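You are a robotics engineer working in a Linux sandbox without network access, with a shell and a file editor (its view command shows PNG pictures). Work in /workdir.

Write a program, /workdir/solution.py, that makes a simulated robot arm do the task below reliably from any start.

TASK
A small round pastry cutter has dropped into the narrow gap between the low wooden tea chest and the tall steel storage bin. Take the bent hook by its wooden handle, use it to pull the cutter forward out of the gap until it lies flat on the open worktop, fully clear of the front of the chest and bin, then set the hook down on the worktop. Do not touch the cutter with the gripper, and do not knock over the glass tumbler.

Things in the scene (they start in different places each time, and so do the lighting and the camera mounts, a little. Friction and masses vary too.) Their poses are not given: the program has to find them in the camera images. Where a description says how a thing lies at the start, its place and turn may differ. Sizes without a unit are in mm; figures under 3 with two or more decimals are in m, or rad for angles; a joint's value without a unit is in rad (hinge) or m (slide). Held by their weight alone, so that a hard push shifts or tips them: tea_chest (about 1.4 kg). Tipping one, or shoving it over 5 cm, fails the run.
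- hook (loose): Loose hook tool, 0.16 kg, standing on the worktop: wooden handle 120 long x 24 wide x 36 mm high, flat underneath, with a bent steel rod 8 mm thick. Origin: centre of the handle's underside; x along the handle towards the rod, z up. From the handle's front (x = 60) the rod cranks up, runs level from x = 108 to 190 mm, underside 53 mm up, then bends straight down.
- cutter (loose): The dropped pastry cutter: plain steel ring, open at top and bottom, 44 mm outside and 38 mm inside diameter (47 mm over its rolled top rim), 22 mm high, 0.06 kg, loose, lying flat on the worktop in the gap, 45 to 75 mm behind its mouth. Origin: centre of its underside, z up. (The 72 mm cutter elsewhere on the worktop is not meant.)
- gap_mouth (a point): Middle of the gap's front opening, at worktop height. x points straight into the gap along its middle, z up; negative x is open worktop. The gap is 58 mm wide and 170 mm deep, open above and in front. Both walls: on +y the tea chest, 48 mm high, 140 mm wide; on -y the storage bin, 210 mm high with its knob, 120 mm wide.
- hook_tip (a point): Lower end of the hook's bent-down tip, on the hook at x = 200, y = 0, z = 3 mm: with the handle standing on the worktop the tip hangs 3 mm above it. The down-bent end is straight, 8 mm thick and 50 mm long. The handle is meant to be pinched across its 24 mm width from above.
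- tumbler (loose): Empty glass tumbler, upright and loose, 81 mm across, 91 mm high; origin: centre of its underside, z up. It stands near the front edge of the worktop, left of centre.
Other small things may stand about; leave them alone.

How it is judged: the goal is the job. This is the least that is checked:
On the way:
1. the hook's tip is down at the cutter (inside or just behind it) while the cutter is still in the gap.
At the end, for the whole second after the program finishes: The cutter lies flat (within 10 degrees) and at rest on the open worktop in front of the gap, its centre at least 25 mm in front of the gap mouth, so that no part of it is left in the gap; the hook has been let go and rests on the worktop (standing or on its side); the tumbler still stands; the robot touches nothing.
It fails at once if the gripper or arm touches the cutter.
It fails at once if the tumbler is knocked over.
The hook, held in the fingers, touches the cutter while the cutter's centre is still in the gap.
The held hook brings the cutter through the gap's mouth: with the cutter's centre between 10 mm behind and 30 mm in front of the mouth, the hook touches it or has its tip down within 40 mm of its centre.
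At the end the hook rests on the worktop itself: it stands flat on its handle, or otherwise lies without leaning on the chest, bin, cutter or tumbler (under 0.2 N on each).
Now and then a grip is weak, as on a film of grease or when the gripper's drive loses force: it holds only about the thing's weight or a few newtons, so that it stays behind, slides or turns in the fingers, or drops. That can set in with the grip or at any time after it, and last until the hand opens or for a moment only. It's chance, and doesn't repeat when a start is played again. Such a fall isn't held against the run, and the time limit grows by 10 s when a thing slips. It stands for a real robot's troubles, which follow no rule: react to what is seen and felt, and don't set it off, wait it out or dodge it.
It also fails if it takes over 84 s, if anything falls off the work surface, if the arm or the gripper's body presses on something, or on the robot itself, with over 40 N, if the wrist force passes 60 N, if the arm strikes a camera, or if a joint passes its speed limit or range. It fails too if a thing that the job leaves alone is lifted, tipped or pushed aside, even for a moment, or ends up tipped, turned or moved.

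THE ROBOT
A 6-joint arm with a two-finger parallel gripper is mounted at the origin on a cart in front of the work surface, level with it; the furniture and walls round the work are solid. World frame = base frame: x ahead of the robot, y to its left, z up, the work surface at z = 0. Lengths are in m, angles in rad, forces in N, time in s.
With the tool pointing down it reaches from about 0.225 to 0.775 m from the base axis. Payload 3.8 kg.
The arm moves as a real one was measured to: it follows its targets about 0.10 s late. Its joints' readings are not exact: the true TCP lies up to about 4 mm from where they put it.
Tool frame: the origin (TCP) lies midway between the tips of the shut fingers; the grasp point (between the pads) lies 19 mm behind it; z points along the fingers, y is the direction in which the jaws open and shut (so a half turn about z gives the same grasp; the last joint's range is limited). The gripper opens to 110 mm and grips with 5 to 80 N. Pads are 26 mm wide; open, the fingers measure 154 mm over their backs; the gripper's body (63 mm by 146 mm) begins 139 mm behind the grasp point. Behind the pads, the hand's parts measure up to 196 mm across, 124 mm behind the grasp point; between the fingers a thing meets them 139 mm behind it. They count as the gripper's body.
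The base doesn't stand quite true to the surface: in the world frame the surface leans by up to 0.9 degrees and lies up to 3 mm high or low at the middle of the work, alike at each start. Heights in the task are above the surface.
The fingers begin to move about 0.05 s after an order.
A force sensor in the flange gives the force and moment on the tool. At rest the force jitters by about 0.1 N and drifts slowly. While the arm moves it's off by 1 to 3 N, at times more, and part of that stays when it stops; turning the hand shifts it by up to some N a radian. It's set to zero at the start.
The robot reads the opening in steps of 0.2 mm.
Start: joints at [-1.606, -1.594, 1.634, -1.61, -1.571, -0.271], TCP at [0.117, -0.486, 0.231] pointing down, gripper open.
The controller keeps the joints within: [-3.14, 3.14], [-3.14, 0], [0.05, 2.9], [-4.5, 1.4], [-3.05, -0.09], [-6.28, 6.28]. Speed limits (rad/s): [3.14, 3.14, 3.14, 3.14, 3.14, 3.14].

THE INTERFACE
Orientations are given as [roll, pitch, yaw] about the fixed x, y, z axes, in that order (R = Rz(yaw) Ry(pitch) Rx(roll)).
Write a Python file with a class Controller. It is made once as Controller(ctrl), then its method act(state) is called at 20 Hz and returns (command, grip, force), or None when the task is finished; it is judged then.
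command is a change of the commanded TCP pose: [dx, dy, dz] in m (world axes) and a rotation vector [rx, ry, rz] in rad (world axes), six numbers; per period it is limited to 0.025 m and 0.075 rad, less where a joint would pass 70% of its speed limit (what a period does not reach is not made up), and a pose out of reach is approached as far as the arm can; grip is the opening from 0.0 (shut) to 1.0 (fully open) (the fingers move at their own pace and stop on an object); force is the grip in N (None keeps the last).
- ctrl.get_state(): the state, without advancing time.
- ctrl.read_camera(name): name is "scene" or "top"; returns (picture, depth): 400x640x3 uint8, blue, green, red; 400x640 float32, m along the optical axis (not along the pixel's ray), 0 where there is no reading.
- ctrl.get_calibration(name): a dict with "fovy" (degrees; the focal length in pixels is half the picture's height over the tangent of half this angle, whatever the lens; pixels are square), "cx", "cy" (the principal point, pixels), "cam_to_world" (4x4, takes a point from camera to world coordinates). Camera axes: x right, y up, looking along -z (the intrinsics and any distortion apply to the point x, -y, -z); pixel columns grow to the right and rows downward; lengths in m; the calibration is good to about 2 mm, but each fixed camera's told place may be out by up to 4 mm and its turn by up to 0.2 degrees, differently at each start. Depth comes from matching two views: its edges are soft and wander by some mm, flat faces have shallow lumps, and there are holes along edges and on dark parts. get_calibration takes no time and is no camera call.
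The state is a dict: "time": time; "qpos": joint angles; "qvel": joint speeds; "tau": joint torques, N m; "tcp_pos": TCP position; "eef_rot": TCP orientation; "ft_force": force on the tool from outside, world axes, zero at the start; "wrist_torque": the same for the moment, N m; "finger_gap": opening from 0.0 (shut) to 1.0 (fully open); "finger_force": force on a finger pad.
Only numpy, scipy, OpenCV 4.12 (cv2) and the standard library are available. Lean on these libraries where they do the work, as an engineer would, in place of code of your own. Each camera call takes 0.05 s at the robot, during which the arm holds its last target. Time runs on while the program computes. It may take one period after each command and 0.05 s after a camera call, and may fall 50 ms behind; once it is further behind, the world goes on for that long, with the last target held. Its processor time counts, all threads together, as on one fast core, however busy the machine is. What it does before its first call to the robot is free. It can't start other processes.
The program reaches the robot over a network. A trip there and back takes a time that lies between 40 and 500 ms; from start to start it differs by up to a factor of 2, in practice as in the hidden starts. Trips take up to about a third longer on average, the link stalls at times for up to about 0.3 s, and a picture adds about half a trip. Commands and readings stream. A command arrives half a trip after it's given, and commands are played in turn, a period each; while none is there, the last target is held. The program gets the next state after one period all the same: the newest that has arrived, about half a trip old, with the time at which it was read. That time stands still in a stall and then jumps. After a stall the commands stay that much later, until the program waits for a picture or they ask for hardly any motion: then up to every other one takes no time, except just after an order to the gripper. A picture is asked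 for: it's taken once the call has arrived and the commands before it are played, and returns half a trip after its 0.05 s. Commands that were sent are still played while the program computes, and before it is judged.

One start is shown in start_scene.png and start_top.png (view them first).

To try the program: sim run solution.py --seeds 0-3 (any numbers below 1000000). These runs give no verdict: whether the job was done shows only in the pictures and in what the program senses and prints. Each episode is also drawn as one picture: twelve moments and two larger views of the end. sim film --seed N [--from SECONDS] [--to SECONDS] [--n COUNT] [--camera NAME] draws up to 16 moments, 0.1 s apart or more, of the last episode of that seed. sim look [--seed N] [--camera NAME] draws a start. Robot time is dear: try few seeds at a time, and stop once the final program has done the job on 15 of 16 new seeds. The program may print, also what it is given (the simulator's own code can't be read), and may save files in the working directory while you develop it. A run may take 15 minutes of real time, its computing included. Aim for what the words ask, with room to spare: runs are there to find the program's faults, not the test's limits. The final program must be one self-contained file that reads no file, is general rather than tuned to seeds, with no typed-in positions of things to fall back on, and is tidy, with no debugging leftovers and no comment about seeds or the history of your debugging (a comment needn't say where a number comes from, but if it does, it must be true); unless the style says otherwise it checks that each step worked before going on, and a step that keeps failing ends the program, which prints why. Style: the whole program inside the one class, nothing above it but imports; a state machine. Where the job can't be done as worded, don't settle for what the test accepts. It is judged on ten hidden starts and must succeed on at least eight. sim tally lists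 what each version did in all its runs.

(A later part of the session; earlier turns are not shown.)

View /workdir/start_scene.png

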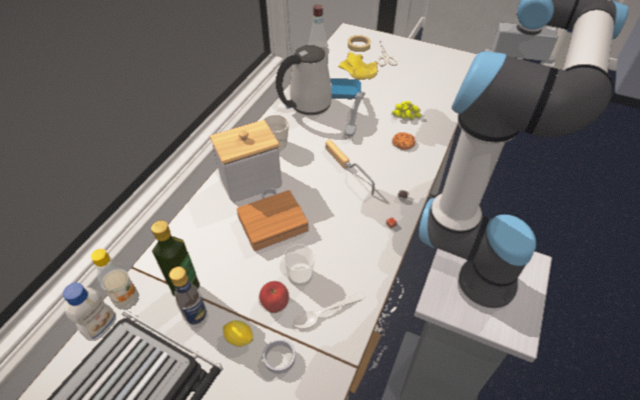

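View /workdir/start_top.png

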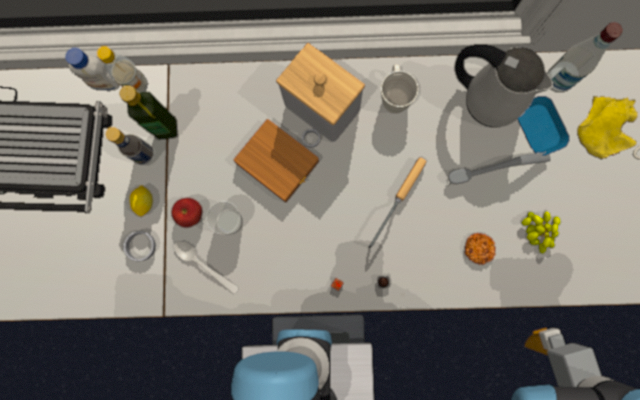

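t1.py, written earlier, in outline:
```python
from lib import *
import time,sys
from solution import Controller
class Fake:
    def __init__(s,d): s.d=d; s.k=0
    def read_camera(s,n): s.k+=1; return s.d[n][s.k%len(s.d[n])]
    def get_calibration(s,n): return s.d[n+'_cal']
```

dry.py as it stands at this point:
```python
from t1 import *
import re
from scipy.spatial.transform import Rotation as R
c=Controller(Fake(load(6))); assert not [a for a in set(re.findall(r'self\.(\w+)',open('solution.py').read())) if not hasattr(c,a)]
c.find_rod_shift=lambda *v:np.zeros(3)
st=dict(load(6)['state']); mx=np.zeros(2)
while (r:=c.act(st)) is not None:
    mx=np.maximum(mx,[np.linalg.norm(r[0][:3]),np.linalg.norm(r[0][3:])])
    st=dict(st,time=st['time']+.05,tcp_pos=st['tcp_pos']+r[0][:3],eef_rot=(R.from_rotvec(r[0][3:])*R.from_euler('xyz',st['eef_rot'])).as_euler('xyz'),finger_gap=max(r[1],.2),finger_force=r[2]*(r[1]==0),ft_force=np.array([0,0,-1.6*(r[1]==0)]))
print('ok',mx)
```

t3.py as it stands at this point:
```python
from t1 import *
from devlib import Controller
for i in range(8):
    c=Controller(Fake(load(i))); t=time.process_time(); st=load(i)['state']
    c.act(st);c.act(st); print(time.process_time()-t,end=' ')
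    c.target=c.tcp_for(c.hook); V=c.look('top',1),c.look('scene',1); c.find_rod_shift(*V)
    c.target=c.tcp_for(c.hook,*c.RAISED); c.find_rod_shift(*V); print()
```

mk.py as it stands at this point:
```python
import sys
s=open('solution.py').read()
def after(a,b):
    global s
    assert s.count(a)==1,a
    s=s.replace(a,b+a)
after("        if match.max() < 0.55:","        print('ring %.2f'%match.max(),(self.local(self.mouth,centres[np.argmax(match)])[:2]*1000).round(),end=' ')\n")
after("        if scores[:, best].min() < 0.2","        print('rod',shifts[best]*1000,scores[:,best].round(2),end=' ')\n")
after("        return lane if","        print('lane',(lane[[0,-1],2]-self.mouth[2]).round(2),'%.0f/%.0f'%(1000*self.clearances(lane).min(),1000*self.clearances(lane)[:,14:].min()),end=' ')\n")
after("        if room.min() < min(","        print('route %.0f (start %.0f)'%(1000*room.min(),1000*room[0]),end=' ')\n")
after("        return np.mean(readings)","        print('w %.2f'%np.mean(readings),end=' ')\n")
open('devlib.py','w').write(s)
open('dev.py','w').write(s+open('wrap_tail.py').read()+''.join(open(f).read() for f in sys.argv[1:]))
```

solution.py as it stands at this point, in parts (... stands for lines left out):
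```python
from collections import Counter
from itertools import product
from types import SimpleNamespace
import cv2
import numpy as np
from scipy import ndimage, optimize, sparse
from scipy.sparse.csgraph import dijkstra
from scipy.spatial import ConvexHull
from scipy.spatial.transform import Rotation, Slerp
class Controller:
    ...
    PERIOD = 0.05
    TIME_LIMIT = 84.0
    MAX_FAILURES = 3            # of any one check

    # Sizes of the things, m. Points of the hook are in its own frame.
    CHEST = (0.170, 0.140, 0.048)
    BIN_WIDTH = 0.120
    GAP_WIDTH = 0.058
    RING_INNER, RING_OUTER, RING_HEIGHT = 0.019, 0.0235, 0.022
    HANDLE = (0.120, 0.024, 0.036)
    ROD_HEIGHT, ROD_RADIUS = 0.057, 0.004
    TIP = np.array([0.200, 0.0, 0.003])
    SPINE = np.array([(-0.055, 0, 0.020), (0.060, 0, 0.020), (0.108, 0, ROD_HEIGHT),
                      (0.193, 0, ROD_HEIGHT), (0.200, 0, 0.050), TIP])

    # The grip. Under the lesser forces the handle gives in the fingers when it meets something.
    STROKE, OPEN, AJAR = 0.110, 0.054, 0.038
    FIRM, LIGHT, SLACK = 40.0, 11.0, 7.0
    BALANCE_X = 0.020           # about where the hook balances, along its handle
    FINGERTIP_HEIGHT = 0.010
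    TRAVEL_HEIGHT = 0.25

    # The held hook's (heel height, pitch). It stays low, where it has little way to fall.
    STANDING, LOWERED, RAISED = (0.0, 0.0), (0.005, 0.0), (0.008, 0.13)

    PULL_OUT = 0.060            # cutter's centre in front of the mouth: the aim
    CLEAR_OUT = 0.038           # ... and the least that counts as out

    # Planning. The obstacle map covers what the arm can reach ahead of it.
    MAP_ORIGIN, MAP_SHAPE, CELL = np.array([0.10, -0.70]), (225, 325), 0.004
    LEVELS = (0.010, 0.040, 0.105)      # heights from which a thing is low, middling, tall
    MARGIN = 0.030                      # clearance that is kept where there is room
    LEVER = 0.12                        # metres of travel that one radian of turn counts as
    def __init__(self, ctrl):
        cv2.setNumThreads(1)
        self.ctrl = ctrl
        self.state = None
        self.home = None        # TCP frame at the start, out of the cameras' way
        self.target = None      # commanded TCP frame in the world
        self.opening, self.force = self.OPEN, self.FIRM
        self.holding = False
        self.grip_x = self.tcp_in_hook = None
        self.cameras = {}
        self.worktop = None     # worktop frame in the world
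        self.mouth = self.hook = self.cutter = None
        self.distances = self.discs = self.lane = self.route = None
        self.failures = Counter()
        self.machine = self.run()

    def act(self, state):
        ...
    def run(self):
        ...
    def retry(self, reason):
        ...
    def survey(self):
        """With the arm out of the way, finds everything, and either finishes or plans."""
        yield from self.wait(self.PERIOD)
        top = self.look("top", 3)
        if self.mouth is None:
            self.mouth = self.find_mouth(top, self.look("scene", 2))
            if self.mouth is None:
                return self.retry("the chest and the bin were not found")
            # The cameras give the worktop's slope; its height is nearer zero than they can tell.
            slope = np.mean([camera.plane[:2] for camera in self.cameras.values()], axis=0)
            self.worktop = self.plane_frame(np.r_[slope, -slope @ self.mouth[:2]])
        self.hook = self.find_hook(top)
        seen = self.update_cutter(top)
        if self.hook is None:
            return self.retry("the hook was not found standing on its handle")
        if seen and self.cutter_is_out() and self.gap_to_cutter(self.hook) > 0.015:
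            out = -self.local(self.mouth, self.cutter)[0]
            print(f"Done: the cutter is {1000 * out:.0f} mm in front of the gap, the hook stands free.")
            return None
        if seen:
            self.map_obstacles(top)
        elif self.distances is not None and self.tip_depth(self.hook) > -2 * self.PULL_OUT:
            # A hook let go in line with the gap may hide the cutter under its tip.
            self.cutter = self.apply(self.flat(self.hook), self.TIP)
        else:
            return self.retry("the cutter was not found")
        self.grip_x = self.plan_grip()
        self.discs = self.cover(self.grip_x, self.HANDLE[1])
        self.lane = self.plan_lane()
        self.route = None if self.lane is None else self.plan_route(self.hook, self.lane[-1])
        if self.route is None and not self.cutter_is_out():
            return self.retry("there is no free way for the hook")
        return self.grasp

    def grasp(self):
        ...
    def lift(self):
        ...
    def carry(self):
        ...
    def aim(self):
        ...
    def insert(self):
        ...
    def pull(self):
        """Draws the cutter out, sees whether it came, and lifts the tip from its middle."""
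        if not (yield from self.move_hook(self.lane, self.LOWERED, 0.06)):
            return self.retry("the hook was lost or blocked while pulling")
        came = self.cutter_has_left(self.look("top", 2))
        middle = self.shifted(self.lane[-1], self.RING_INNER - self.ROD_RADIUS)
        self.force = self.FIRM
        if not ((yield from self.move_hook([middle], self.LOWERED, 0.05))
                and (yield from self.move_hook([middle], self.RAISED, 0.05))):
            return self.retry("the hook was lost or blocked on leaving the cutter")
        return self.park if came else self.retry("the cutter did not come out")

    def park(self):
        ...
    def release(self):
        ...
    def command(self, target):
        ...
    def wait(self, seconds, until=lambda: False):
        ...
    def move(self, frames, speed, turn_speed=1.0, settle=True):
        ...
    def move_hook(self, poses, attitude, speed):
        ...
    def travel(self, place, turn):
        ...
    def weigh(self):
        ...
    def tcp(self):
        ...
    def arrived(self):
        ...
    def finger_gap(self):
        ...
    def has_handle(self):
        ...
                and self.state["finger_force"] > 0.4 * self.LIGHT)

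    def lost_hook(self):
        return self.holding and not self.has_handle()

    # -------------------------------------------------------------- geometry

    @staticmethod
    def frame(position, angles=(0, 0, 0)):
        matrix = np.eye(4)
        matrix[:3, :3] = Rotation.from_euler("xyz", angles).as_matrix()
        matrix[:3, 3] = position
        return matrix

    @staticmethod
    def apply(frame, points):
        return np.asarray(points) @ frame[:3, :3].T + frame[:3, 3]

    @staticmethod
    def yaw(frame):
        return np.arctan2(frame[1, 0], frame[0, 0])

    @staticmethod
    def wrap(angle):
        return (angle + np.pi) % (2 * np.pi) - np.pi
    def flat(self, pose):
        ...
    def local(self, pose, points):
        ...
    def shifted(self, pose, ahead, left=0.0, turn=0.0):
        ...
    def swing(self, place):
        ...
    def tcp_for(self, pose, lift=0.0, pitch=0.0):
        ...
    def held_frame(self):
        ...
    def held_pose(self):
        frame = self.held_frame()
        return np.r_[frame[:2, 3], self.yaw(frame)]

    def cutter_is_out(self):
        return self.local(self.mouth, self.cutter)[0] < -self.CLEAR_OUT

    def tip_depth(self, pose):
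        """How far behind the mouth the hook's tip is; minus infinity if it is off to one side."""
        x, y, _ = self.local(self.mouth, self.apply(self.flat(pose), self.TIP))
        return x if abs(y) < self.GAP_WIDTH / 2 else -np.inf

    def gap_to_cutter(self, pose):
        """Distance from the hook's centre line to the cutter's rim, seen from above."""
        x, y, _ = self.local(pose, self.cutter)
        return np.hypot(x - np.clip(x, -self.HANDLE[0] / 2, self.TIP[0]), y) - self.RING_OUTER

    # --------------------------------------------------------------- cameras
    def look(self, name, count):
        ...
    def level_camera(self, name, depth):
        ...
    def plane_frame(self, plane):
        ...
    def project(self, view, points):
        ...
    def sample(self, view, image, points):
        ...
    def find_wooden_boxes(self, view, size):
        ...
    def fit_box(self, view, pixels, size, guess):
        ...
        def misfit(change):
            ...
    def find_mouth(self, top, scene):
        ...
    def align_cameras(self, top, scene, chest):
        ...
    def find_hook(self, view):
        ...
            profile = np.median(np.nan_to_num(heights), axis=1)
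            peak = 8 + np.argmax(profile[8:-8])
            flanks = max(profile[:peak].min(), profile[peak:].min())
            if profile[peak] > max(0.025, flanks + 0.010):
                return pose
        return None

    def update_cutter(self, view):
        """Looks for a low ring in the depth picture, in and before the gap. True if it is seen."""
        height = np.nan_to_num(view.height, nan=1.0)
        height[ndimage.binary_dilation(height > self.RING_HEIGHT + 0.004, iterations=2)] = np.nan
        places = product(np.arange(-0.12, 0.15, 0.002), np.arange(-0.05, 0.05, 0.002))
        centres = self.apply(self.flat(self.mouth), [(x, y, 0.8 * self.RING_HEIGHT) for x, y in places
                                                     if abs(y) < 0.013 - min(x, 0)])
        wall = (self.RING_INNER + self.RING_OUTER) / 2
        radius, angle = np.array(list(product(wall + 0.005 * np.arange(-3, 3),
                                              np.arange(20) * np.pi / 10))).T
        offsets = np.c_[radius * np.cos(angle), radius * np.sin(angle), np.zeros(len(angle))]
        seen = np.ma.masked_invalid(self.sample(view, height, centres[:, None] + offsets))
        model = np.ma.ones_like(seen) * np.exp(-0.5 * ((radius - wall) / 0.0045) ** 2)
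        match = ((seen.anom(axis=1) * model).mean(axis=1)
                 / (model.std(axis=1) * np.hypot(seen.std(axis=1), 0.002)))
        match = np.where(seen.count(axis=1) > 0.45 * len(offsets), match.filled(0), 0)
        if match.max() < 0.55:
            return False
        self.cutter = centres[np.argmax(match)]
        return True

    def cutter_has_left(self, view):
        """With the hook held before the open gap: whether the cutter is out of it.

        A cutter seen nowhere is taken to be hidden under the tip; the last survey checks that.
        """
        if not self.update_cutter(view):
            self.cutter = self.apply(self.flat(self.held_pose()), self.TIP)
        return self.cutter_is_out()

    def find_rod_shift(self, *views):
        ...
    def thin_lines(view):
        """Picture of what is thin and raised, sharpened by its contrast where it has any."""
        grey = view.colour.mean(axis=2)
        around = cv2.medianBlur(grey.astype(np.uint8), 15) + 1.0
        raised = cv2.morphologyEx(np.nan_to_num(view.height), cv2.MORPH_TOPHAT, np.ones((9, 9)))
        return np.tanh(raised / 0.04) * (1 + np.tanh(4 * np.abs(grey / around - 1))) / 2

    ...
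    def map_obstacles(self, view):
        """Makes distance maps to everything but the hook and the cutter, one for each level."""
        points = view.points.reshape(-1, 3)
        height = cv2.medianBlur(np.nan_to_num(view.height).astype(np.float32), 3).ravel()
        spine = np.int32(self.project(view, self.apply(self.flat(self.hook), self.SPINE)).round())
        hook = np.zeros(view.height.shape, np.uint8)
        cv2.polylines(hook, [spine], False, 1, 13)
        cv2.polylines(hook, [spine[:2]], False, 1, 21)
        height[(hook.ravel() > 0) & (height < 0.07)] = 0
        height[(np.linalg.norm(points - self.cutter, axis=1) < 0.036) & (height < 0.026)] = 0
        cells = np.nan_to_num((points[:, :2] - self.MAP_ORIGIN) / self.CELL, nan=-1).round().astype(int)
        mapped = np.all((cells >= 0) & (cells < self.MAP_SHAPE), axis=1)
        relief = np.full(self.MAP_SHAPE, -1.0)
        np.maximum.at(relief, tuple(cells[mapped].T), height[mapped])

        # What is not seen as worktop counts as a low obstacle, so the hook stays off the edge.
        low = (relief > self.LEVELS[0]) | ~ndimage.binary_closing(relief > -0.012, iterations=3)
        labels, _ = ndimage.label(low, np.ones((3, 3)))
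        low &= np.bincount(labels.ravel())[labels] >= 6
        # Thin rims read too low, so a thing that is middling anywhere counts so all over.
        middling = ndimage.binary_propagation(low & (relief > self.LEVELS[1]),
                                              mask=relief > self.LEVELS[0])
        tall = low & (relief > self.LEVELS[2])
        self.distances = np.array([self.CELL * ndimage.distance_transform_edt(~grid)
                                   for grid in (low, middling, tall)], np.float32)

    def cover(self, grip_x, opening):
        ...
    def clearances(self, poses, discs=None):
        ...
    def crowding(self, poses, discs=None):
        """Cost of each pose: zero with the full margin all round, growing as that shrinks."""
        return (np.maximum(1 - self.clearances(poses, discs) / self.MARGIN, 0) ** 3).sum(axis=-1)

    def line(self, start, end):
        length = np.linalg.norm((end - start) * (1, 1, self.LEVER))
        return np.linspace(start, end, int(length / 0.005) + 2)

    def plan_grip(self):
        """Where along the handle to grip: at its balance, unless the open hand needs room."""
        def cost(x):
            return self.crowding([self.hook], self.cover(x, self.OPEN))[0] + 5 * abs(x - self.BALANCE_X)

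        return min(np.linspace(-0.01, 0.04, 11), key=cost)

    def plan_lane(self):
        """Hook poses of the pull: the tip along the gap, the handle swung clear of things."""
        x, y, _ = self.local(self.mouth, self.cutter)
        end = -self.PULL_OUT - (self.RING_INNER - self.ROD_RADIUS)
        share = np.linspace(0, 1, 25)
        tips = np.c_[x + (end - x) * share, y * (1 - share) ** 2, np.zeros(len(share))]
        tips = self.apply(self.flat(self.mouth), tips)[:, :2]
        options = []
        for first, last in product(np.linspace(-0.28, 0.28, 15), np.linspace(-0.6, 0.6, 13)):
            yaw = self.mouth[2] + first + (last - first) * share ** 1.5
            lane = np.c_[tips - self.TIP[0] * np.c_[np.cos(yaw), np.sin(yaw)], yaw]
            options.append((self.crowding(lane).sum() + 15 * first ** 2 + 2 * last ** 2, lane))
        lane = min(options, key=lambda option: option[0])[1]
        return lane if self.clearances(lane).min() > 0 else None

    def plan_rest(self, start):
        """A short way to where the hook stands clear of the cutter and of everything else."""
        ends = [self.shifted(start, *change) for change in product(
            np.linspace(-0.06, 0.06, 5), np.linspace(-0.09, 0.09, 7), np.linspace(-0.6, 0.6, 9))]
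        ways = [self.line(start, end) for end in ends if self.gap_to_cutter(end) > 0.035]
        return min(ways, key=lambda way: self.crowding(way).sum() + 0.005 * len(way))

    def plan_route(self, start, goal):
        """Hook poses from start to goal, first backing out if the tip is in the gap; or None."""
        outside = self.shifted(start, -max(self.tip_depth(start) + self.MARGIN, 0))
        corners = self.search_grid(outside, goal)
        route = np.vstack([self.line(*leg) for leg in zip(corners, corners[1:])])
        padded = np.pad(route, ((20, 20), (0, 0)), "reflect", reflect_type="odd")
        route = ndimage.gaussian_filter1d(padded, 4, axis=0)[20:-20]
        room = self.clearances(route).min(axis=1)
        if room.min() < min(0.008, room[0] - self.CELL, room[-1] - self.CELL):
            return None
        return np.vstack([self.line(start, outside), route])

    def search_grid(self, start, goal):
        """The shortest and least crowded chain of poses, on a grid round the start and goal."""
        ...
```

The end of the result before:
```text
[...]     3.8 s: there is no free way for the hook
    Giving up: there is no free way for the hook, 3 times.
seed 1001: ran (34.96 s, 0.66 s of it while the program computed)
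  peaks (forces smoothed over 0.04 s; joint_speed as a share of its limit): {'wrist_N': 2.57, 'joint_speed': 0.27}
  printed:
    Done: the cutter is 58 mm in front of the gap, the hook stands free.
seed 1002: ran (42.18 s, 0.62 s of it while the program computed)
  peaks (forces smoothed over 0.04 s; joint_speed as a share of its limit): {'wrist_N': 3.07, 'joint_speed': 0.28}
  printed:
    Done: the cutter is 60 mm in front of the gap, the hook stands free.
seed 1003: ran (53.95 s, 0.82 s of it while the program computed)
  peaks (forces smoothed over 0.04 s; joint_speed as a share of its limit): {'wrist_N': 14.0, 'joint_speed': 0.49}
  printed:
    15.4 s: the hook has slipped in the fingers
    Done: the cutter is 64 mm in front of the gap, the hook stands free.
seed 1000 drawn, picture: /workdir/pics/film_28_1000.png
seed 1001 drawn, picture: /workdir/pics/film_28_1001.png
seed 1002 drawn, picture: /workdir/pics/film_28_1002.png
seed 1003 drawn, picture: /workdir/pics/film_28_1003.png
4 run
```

```bash
cd /workdir; python3 mk.py; sim run dev.py --seeds 1000 | tee o.txt; f=$(grep -o 'data/r.*pkl' o.txt); cp $f data/r1000.pkl; cat > t11.py <<'E'
from t1 import *
from devlib import Controller
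L=pickle.load(open(sys.argv[1],'rb'))
c=Controller(Fake({'top':[p[2] for p in L['pics'][:3]],'scene':[p[2] for p in L['pics'][3:5]],'top_cal':L['cal']['top'],'scene_cal':L['cal']['scene']})); st=L['st'][0][1]; c.act(st);c.act(st)
print(c.mouth,c.grip_x)
v=c.look('top',3)
a,f=ortho(c,v,c.mouth,.091,(-.45,.2),(-.3,.2),.0005)
for lv,col in((0,(255,0,0)),(1,(0,255,255))):
  for q in np.argwhere((c.distances[lv]==0)&cv2.dilate(np.uint8(c.distances[lv]>0),None).astype(bool)):
    cv2.circle(a,f(c.local(c.mouth,np.r_[q*c.CELL+c.MAP_ORIGIN,0])),1,col,-1)
for p in ([c.hook] if c.lane is None else c.lane[::6]):
    for x,y,r,l in c.discs[:18]: cv2.circle(a,f(c.local(c.mouth,c.apply(c.flat(p),(x,y,0)))),int(r/.0005),(0,0,255) if l else (0,128,0))
cv2.imwrite('pics/t1.png',a)
E
python3 t11.py data/r1000.pkl
```

View /workdir/pics/t1.png

View /workdir/pics/film_28_1003.png

```text
seed 1000: ran (6.97 s, 0.82 s of it while the program computed)
  peaks (forces smoothed over 0.04 s; joint_speed as a share of its limit): {'wrist_N': 0.03, 'joint_speed': 0.0}
  printed:
    [0.0 survey] ring 0.72 [58. -2.] lane [0.28 0.6 ] -5/20 0.0 s: there is no free way for the hook
    [0.0 release] [2.3 survey] ring 0.72 [58. -2.] lane [0.28 0.6 ] -5/16 2.3 s: there is no free way for the hook
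    [2.3 release] [3.8 survey] ring 0.74 [60. -2.] lane [0.28 0.6 ] -5/17 3.8 s: there is no free way for the hook
    [3.8 release] Giving up: there is no free way for the hook, 3 times.
    data/r18670866.pkl
seed 1000 drawn, picture: /workdir/pics/film_29_1000.png
1 run
ring 0.72 [58. -2.] lane [0.28 0.6 ] -5/20 0.0 s: there is no free way for the hook
[0.5587 0.0781 0.7714] 0.019999999999999997
```

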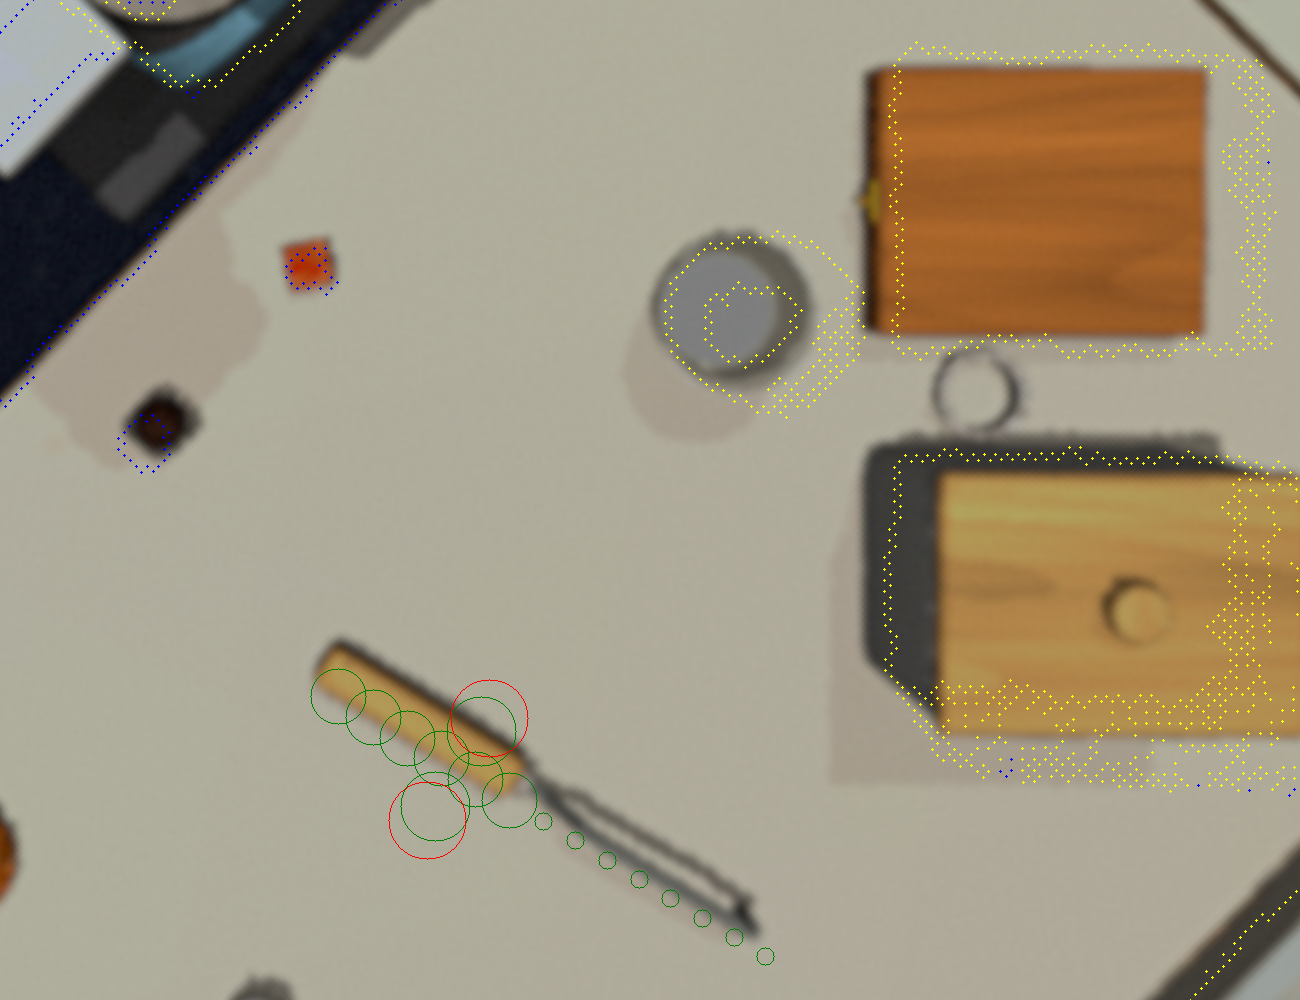

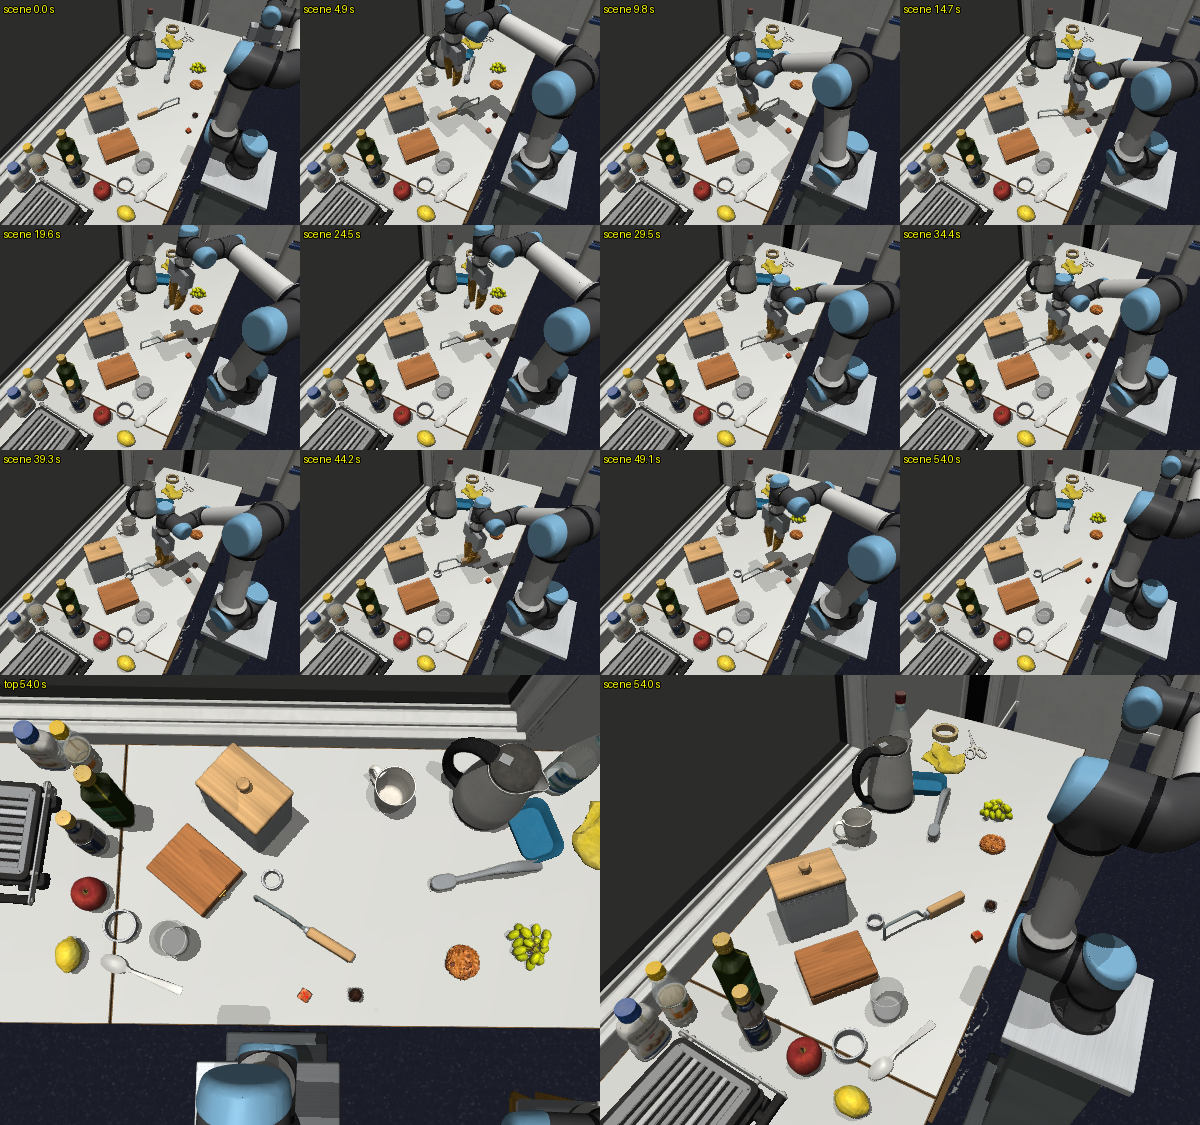

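```bash
cd /workdir; python3 - <<'E'
s=open('solution.py').read()
def rep(a,b):
    global s
    assert s.count(a)==1,a
    s=s.replace(a,b)
def between(a,b,new):
    global s
    i=s.index(a); j=s.index(b,i); s=s[:i]+new+s[j:]
rep("    HANDLE = (0.120","    TUMBLER_RADIUS, TUMBLER_HEIGHT = 0.0405, 0.091\n    HANDLE = (0.120")
rep("    PULL_OUT = 0.060 ","    PLAY = RING_INNER - ROD_RADIUS      # of the tip in the cutter\n    PULL_OUT = 0.060         ")
rep("    CLEAR_OUT = 0.038 ","    CLEAR_OUT = 0.038         ")
between("        elif self.distances is not None and","            self.cutter = self.apply(self.flat(self.hook)",'''        elif self.distances is not None and np.hypot(*self.tip_in_gap(self.hook)) < 2 * self.PULL_OUT:
            # A hook let go near the mouth may hide the cutter under its tip.
''')
between("    def tip_depth(","    def gap_to_cutter",'''    def tip_in_gap(self, pose):
        """The (x, y) of the hook's tip in the frame of the gap's mouth."""
        return self.local(self.mouth, self.apply(self.flat(pose), self.TIP))[:2]

''')
rep("        outside = self.shifted(start, -max(self.tip_depth(start) + self.MARGIN, 0))\n",'''        x, y = self.tip_in_gap(start)
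        outside = self.shifted(start, -max(x + self.MARGIN, 0)) if abs(y) < self.GAP_WIDTH / 2 else start
''')
between("        self.grip_x = self.plan_grip()","        self.route =",'''        self.grip_x = self.plan_grip()
        self.discs = self.cover(self.grip_x, self.HANDLE[1])
        self.lane = self.plan_lane()
''')
rep("        middle = self.shifted(self.lane[-1], self.RING_INNER - self.ROD_RADIUS)\n",'''        last_step = np.linalg.norm(self.tip_in_gap(self.lane[-2]) - self.tip_in_gap(self.lane[-1]))
        middle = self.lane[-1] + (self.lane[-2] - self.lane[-1]) * self.PLAY / last_step
''')
between("    def update_cutter(","    def cutter_has_left",'''    def find_ring(self, view, height, places, wall):
        """The centre, among places in the gap's frame, of a raised ring in a height picture."""
        centres = self.apply(self.flat(self.mouth), places)
        radius, angle = np.array(list(product(wall + 0.005 * np.arange(-3, 3),
                                              np.arange(20) * np.pi / 10))).T
        offsets = np.c_[radius * np.cos(angle), radius * np.sin(angle), np.zeros(len(angle))]
        seen = np.ma.masked_invalid(self.sample(view, height, centres[:, None] + offsets))
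        model = np.ma.ones_like(seen) * np.exp(-0.5 * ((radius - wall) / 0.0045) ** 2)
        match = ((seen.anom(axis=1) * model).mean(axis=1)
                 / (model.std(axis=1) * np.hypot(seen.std(axis=1), 0.002)))
        match = np.where(seen.count(axis=1) > 0.45 * len(offsets), match.filled(0), 0)
        return centres[np.argmax(match)] if match.max() > 0.55 else None

    def find_tumbler(self, view):
        """Centre of the tumbler's rim, if it stands anywhere before the gap."""
        places = product(np.arange(-0.25, -0.04, 0.003), np.arange(-0.06, 0.18, 0.003),
                         [self.TUMBLER_HEIGHT])
        return self.find_ring(view, view.height, list(places), self.TUMBLER_RADIUS - 0.002)

    def update_cutter(self, view):
        """Looks for the cutter in and before the gap, ignoring taller things. True if it is seen."""
        height = np.nan_to_num(view.height, nan=1.0)
        height[ndimage.binary_dilation(height > self.RING_HEIGHT + 0.004, iterations=2)] = np.nan
        grid = product(np.arange(-0.11, 0.15, 0.002), np.arange(-0.09, 0.09, 0.002))
        places = [(x, y, 0.8 * self.RING_HEIGHT) for x, y in grid if abs(y) < 0.013 - 1.5 * min(x, 0)]
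        found = self.find_ring(view, height, places, (self.RING_INNER + self.RING_OUTER) / 2)
        if found is not None:
            self.cutter = found
        return found is not None

''')
rep('''        cells = np.nan_to_num((points''','''        tumbler = self.find_tumbler(view)
        if tumbler is not None:
            # Its thin rim smears along the line of sight, so its true circle is put in instead.
            around = np.linspace(0, 2 * np.pi, 120)
            rim = tumbler + self.TUMBLER_RADIUS * np.c_[np.cos(around), np.sin(around), 0 * around]
            outline = np.int32(self.project(view, tumbler + 1.3 * (rim - tumbler)).round())
            height[cv2.fillConvexPoly(np.zeros_like(hook), outline, 1).ravel() > 0] = 0
            points, height = np.vstack([points, rim]), np.r_[height, rim[:, 2]]
        cells = np.nan_to_num((points''')
between("    def plan_grip(","    def plan_rest(",'''    def plan_grip(self):
        """Where along the handle to grip: at its balance, unless the hand needs room."""
        def cost(x):
            return (self.crowding([self.hook], self.cover(x, self.OPEN))[0] + 5 * abs(x - self.BALANCE_X)
                    + 0.2 * self.search_lanes(self.cover(x, self.HANDLE[1]))[0])

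        return min(np.linspace(-0.01, 0.04, 6), key=cost)

    def plan_lane(self):
        """Hook poses of the pull, or None if there is no room for it."""
        _, lane = self.search_lanes(self.discs)
        return lane if self.clearances(lane).min() > 0 else None

    def search_lanes(self, discs):
        """Cost and hook poses of the least crowded pull.

        The cutter goes straight to the mouth and may veer after it; the handle may swing aside.
        """
        x, y, _ = self.local(self.mouth, self.cutter)
        xs = np.linspace(x, min(-self.PULL_OUT, x - self.PLAY), 24)
        bend = np.interp(xs, (xs[-1], min(x, 0)), (1, 0)) ** 2
        first, last = np.mgrid[-0.28:0.29:0.04, -0.6:0.95:0.1].reshape(2, -1, 1)
        yaws = self.mouth[2] + first + (last - first) * np.linspace(0, 1, len(xs) + 1) ** 1.5
        reach = self.TIP[0] * np.dstack([np.cos(yaws), np.sin(yaws)])
        ring = np.array([(0, 0, self.RING_OUTER, 0)])
        options = []
        for veer in np.linspace(-0.06, 0.06, 9):
            path = self.apply(self.flat(self.mouth), np.c_[xs, y + (veer - y) * bend, 0 * xs])
            heading = np.gradient(path, axis=0)
            lead = self.PLAY * heading / np.linalg.norm(heading, axis=1, keepdims=True)
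            lanes = np.dstack([np.vstack([path[0], path + lead])[:, :2] - reach, yaws])
            costs = (self.crowding(lanes.reshape(-1, 3), discs).reshape(yaws.shape).sum(axis=1)
                     + self.crowding(path[xs < -self.RING_OUTER], ring).sum()
                     + (15 * first ** 2 + 2 * last ** 2).ravel() + 200 * veer ** 2)
            options.append((costs.min(), lanes[costs.argmin()]))
        return min(options, key=lambda option: option[0])

''')
rep("np.linspace(-0.06, 0.06, 5), np.linspace(-0.09","np.linspace(-0.09, 0.06, 6), np.linspace(-0.09")
open('solution.py','w').write(s)
m=open('mk.py').read().replace('"        if match.max() < 0.55:"','"        return centres[np.argmax(match)] if"').replace("print('lane',","print('lane',self.grip_x.round(2),(self.tip_in_gap(lane[-1])*1000).round(),")
open('mk.py','w').write(m)
E
python3 mk.py; python3 dry.py|tail -1; OMP_NUM_THREADS=1 python3 t3.py | cut -d' ' -f1-30; python3 t11.py data/r1000.pkl
cat > t12.py <<'E'
from t1 import *
from devlib import Controller
L=pickle.load(open('data/r1000.pkl','rb'))
for q in[(-.084,.03),(-.084,.015),(-.07,.02),(-.11,.03),(-.13,.04),(-.11,.05),(-.15,.05)]:
  for cx in(.045,.075):
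    c=Controller(Fake({'top':[p[2] for p in L['pics'][:3]],'scene':[p[2] for p in L['pics'][3:5]],'top_cal':L['cal']['top'],'scene_cal':L['cal']['scene']}))
    V=c.look('top',3); c.mouth=c.find_mouth(V,c.look('scene',2)); c.hook=c.find_hook(V); c.update_cutter(V); c.map_obstacles(V)
    G=np.moveaxis(np.indices(c.MAP_SHAPE),0,2)*c.CELL+c.MAP_ORIGIN; d=lambda p:np.linalg.norm(G-c.apply(c.flat(c.mouth),(*p,0))[:2],axis=2)
    for l in(0,1): c.distances[l]=c.CELL*cv2.distanceTransform(np.uint8(~(((c.distances[l]==0)&(d((-.084,.047))>.06))|(d(q)<.042))),2,0)
    c.cutter=c.apply(c.flat(c.mouth),(cx,0,0)); c.grip_x=c.plan_grip(); c.discs=c.cover(c.grip_x,.024); print('|',q,cx,end=' '); l=c.plan_lane(); l is None or c.plan_route(c.hook,l[-1]); print()
E
python3 t12.py | cut -d'|' -f2
```

View /workdir/pics/t1.png

```text
ok [0.0223 0.0515]
ring 0.84 [72.  6.] ring 0.24 [-250.   75.] lane 0.02 [-72. -23.] [0.12 0.1 ] 15/61 route 42 (start 43) 0.6978510160000001 rod [-6.  0.  3.]
ring 0.82 [52.  0.] ring 0.27 [-133.    3.] lane 0.02 [-74. -21.] [0.04 0.  ] 15/66 route 58 (start 58) 0.685497429 rod [ 2. -2.
ring 0.82 [60.  2.] ring 0.26 [-106.   12.] lane 0.02 [-73. -22.] [0.08 0.1 ] 12/64 route 47 (start 61) 0.6927112919999998 rod [-4. -2. -3.] [0.65 0.49]
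ring 0.75 [46.  0.] ring 0.24 [-247.    6.] lane 0.02 [-74. -21.] [0.04 0.  ] 15/91 route 51 (start 65) 0.699889539 rod [ 0. 
ring 0.77 [62. -2.] ring 0.25 [-196.   81.] lane 0.02 [-75.   1.] [-0.04  0.  ] 18/78 route 34 (start 34) 0.6738960450000002 rod [-2. 
ring 0.78 [44.  2.] ring 0.26 [-211.  -54.] lane 0.02 [-75.  -1.] [0.04 0.  ] 18/94 route 36 (start 38) 0.8712377719999997 rod [-4. -2.  3.]
ring 0.81 [76.  2.] ring 0.55 [-115.   69.] lane -0.01 [-73. -22.] [0.16 0.2 ] 9/9 route 40 (start 98) 0.6588178790000008 rod [ 0.  0. -3.]
ring 0.77 [52.  4.] ring 0.60 [-109.  177.] lane 0.02 [-73. -23.] [0.12 0.  ] 15/83 route 31 (start 90) 0.7010233379999997 rod [-2.  4. -9.] [0.5
ring 0.72 [58. -2.] ring 0.45 [-82.  45.] lane 0.02 [-67. -73.] [0.28 0.9 ] 4/20 route 32 (start 77) [0.5587 0.0781 0.7714] 0.019999999999999997
 (-0.084, 0.03) 0.045 lane 0.02 [-67. -73.] [0.28 0.9 ] 6/12 route 26 (start 77) 
 (-0.084, 0.03) 0.075 lane -0.01 [-67. -73.] [0.28 0.9 ] 1/16 route 32 (start 77) 
 (-0.084, 0.015) 0.045 lane 0.0 [-67. -73.] [0.28 0.9 ] -1/21 
 (-0.084, 0.015) 0.075 lane -0.01 [-67. -73.] [0.28 0.9 ] 1/8 route 32 (start 77) 
 (-0.07, 0.02) 0.045 lane 0.02 [-67. -73.] [0.28 0.9 ] -1/17 
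 (-0.07, 0.02) 0.075 lane 0.0 [-67. -73.] [0.28 0.9 ] 1/12 route 32 (start 77) 
 (-0.11, 0.03) 0.045 lane 0.0 [-67. -73.] [0.28 0.9 ] 6/12 route 26 (start 77) 
 (-0.11, 0.03) 0.075 lane -0.01 [-67. -73.] [0.28 0.9 ] 1/3 route 32 (start 77) 
 (-0.13, 0.04) 0.045 lane -0.01 [-67. -73.] [0.28 0.9 ] 6/14 route 26 (start 77) 
 (-0.13, 0.04) 0.075 lane -0.01 [-67. -73.] [0.28 0.9 ] 1/8 route 32 (start 77) 
 (-0.11, 0.05) 0.045 lane 0.02 [-67. -73.] [0.28 0.9 ] 6/14 route 26 (start 77) 
 (-0.11, 0.05) 0.075 lane 0.01 [-67. -73.] [0.28 0.9 ] 1/14 route 32 (start 77) 
 (-0.15, 0.05) 0.045 lane 0.01 [-67. -73.] [0.28 0.9 ] 6/14 route 26 (start 77) 
 (-0.15, 0.05) 0.075 lane 0.02 [-67. -73.] [0.28 0.9 ] 1/14 route 32 (start 77)
```

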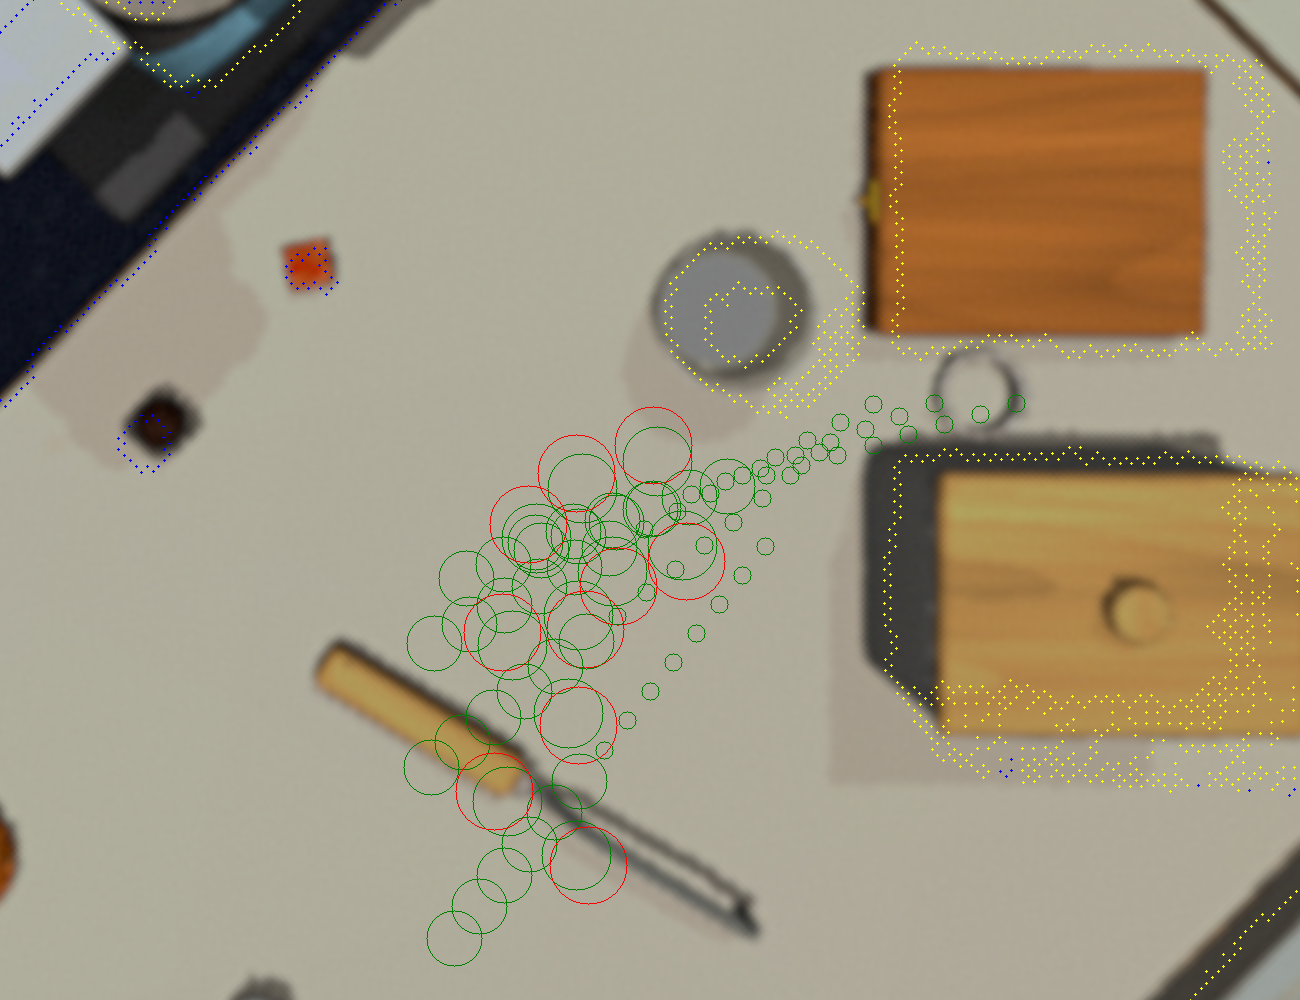

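```bash
cd /workdir; python3 - <<'E'
s=open('solution.py').read()
s=s.replace('''        return self.find_ring(view, view.height, list(places), self.TUMBLER_RADIUS - 0.002)''','''        height = np.minimum(view.height, 0.4 * self.TUMBLER_HEIGHT)     # evens out near and far wall
        return self.find_ring(view, height, list(places), self.TUMBLER_RADIUS - 0.002)''').replace("200 * veer ** 2","80 * abs(veer)")
open('solution.py','w').write(s)
E
python3 mk.py; python3 dry.py|tail -1; OMP_NUM_THREADS=1 python3 t3.py | sed 's/rod.*//'; python3 t11.py data/r1000.pkl
```

View /workdir/pics/t1.png

```text
ok [0.0224 0.0515]
ring 0.84 [72.  6.] ring 0.24 [-250.   75.] lane 0.02 [-75.  -3.] [0.12 0.1 ] 15/61 route 30 (start 43) 0.996343721 
ring 0.82 [52.  0.] ring 0.27 [-133.    3.] lane 0.02 [-75.  -0.] [0.04 0.  ] 15/46 route 46 (start 58) 0.9658075210000001 
ring 0.82 [60.  2.] ring 0.25 [-112.    9.] lane 0.02 [-75.  -1.] [0.08 0.1 ] 12/57 route 25 (start 61) 0.9473307050000002 
ring 0.75 [46.  0.] ring 0.24 [-247.    6.] lane 0.02 [-75.  -0.] [0.04 0.  ] 15/77 route 34 (start 65) 0.9405007429999994 
ring 0.77 [62. -2.] ring 0.25 [-196.   81.] lane 0.02 [-75.   1.] [-0.04  0.  ] 18/78 route 34 (start 34) 0.942725673 
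ring 0.78 [44.  2.] ring 0.25 [-211.  -54.] lane 0.02 [-75.  -1.] [0.04 0.  ] 18/94 route 36 (start 38) 0.9709329690000006 
ring 0.81 [76.  2.] ring 0.51 [-112.   69.] lane -0.01 [-75.  -1.] [0.16 0.3 ] 9/9 route 23 (start 98) 1.2930603210000005 
ring 0.77 [52.  4.] ring 0.54 [-109.  177.] lane 0.02 [-75.  -2.] [0.12 0.  ] 15/83 route 31 (start 90) 1.6825407379999984 
ring 0.72 [58. -2.] ring 0.40 [-82.  42.] lane 0.02 [-67. -73.] [0.28 0.9 ] 4/20 route 32 (start 77) [0.5587 0.0781 0.7714] 0.019999999999999997
```

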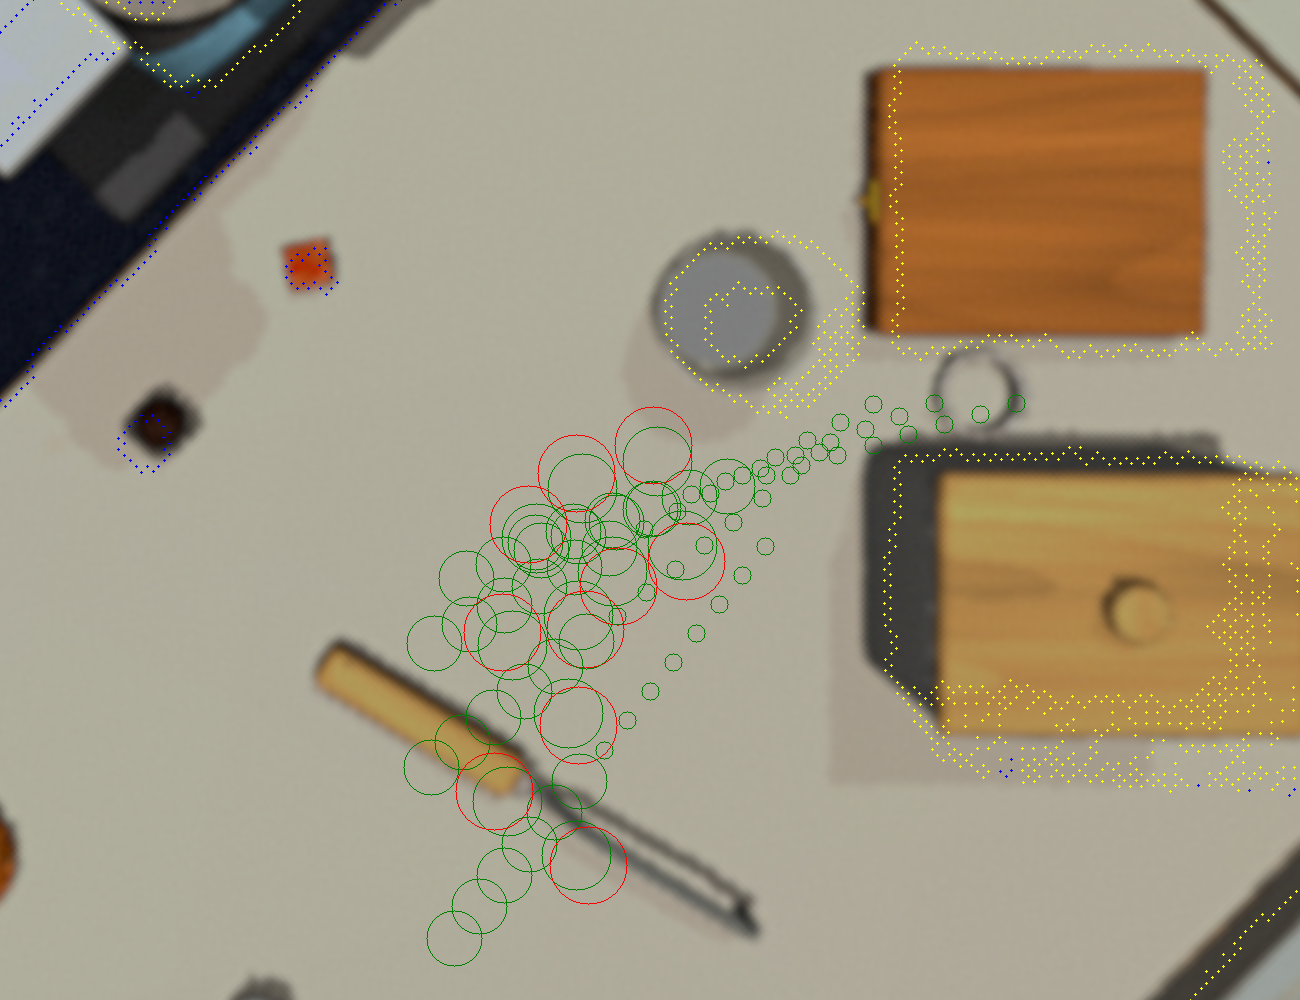

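```bash
cd /workdir; cat > t13.py <<'E'
from t1 import *
from devlib import Controller
import glob
from itertools import product
for f in ['data/r1000.pkl','data/r16029262.pkl','data/r16893778.pkl','data/r16036624.pkl','data/r17199128.pkl']:
    L=pickle.load(open(f,'rb'))
    c=Controller(Fake({'top':[p[2] for p in L['pics'][:3]],'scene':[p[2] for p in L['pics'][3:5]],'top_cal':L['cal']['top'],'scene_cal':L['cal']['scene']}))
    V=c.look('top',3); c.mouth=c.find_mouth(V,c.look('scene',2))
    if '1000' in f:
        a=np.linspace(0,6.28,60); print([(r,int(1000*np.nanmean(c.sample(V,V.height,c.apply(c.flat(c.mouth),np.c_[-.084+r/1e3*np.cos(a),.047+r/1e3*np.sin(a),0*a+.091]))))) for r in range(20,56,3)])
    P=list(product(np.arange(-0.25, -0.04, 0.003), np.arange(-0.06, 0.18, 0.003),[.091]))
    for h in (V.height,cv2.morphologyEx(np.nan_to_num(V.height),cv2.MORPH_TOPHAT,np.ones((9,9)))):
        for w in(.033,.0355,.038): c.find_ring(V,h,P,w)
        print()
E
python3 t13.py
```

```text
[(20, 11), (23, 15), (26, 22), (29, 29), (32, 36), (35, 38), (38, 36), (41, 29), (44, 19), (47, 11), (50, 4), (53, 0)]
ring 0.66 [-82.  42.] ring 0.67 [-82.  42.] ring 0.50 [-82.  42.] 
ring 0.74 [-82.  42.] ring 0.79 [-82.  42.] ring 0.60 [-82.  42.] 
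ring 0.61 [-109.   66.] ring 0.73 [-112.   66.] ring 0.64 [-112.   66.] 
ring 0.65 [-109.   66.] ring 0.80 [-112.   66.] ring 0.72 [-112.   66.] 
ring 0.64 [-142.   81.] ring 0.66 [-142.   81.] ring 0.51 [-145.   81.] 
ring 0.72 [-142.   81.] ring 0.75 [-142.   81.] ring 0.61 [-145.   81.] 
ring 0.57 [-76. 177.] ring 0.70 [-76. 177.] ring 0.68 [-79. 177.] 
ring 0.60 [-76. 177.] ring 0.76 [-76. 177.] ring 0.77 [-79. 177.] 
ring 0.28 [-124.  -33.] ring 0.28 [-124.  -39.] ring 0.29 [-130.  -33.] 
ring 0.30 [-121.  -36.] ring 0.29 [-124.  -39.] ring 0.29 [-130.  -33.]
```

```bash
cd /workdir; python3 - <<'E'
s=open('solution.py').read()
i=s.index("        height = np.minimum(view.height, 0.4"); j=s.index("    def update_cutter")
s=s[:i]+'''        return self.find_ring(view, self.thin_relief(view), list(places), self.TUMBLER_RADIUS - 0.005)

'''+s[j:]
s=s.replace('''    @staticmethod
    def thin_lines(view):''','''    @staticmethod
    def thin_relief(view):
        """Picture of how far thin things stand above their surroundings."""
        return cv2.morphologyEx(np.nan_to_num(view.height), cv2.MORPH_TOPHAT, np.ones((9, 9)))

    def thin_lines(self, view):''').replace('''        raised = cv2.morphologyEx(np.nan_to_num(view.height), cv2.MORPH_TOPHAT, np.ones((9, 9)))
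        return np.tanh(raised / 0.04) * (1 + np.tanh(4 * np.abs(grey / around - 1))) / 2''','''        contrast = np.tanh(4 * np.abs(grey / around - 1))
        return np.tanh(self.thin_relief(view) / 0.04) * (1 + contrast) / 2''')
open('solution.py','w').write(s)
E
python3 mk.py; python3 dry.py|tail -1 && sim run dev.py --seeds 1000,6; sim tally | tail -2
```

```text
ok [0.0219 0.0515]
seed 1000: ran (37.66 s, 1.32 s of it while the program computed)
  peaks (forces smoothed over 0.04 s; joint_speed as a share of its limit): {'wrist_N': 3.91, 'joint_speed': 0.26}
  printed:
    [0.0 survey] ring 0.72 [58. -2.] ring 0.79 [-82.  42.] lane 0.01 [-69. -57.] [0.2 0.7] 9/16 route 27 (start 77) [0.0 grasp] [7.9 lift] w -0.22 w 2.32 [10.3 carry] [12.9 aim] rod [-4.  0. -3.] [0.72 0.71] ring 0.70 [60. -2.] lane 0.01 [-69. -57.] [0.2 0.7] 9/12 [12.9 insert] w 1.83 w 2.18 w 1.82 [19.6 pull] ring 0.70 [-60. -44.] [27.2 park] rod [ 0.  0. -3.] [0.58 0.69] [29.4 release] [34.8 survey] ring 0.73 [-58. -44.] Done: the cutter is 58 mm in front of the gap, the hook stands free.
    data/r18945805.pkl
seed 6: ran (77.43 s, 2.32 s of it while the program computed)
  peaks (forces smoothed over 0.04 s; joint_speed as a share of its limit): {'wrist_N': 13.78, 'joint_speed': 0.57}
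  printed:
    [0.0 survey] ring 0.77 [74.  2.] ring 0.80 [-112.   66.] lane -0.01 [-75.  -1.] [0.12 0.1 ] 3/3 route 23 (start 98) [0.0 grasp] [8.6 lift] w -0.65 w 1.62 [11.4 carry] [13.6 aim] rod [ -8.   0. -33.] [0.59 0.28] 13.6 s: the hook has slipped in the fingers
    [13.6 release] [19.5 survey] ring 0.76 [74.  0.] ring 0.81 [-112.   66.] lane -0.01 [-75.   0.] [0.12 0.1 ] 5/5 route 23 (start 23) [19.6 grasp] [27.4 lift] w -0.55 w 1.38 [30.0 carry] [30.8 aim] rod [-2.  0. -6.] [0.76 0.69] ring 0.78 [74.  0.] lane -0.01 [-75.   0.] [0.12 0.1 ] 5/5 [30.8 insert] w 1.14 w 1.18 w -1.07 40.4 s: the hook came to rest on something instead of entering the cutter
    [40.4 release] [45.4 survey] ring 0.76 [74.  2.] ring 0.80 [-112.   66.] lane -0.01 [-75.  -1.] [0.12 0.1 ] 3/3 route 23 (start 23) [45.4 grasp] [52.7 lift] w -0.13 w 1.57 [55.3 carry] [56.1 aim] rod [-2.  0. -6.] [0.79 0.6 ] ring 0.79 [76.  2.] lane -0.01 [-75.  -1.] [0.16 0.1 ] 9/10 [56.1 insert] w 1.29 w 1.45 w 1.70 [62.7 pull] ring 0.73 [-58.   0.] [69.8 park] rod [ 0.  0. -6.] [0.55 0.69] [72.1 release] The cutter is out and the hook is let go; no time is left for a last look.
    data/r19007469.pkl
seed 6 drawn, picture: /workdir/pics/film_31_6.png
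seed 1000 drawn, picture: /workdir/pics/film_31_1000.png
2 run
version 15, dev.py: 2 runs, on seeds 6,1000; peak wrist force 14 N, highest fall 0 mm, largest shift of a thing to be left alone 0 mm
The program as it stands hasn't run.
```

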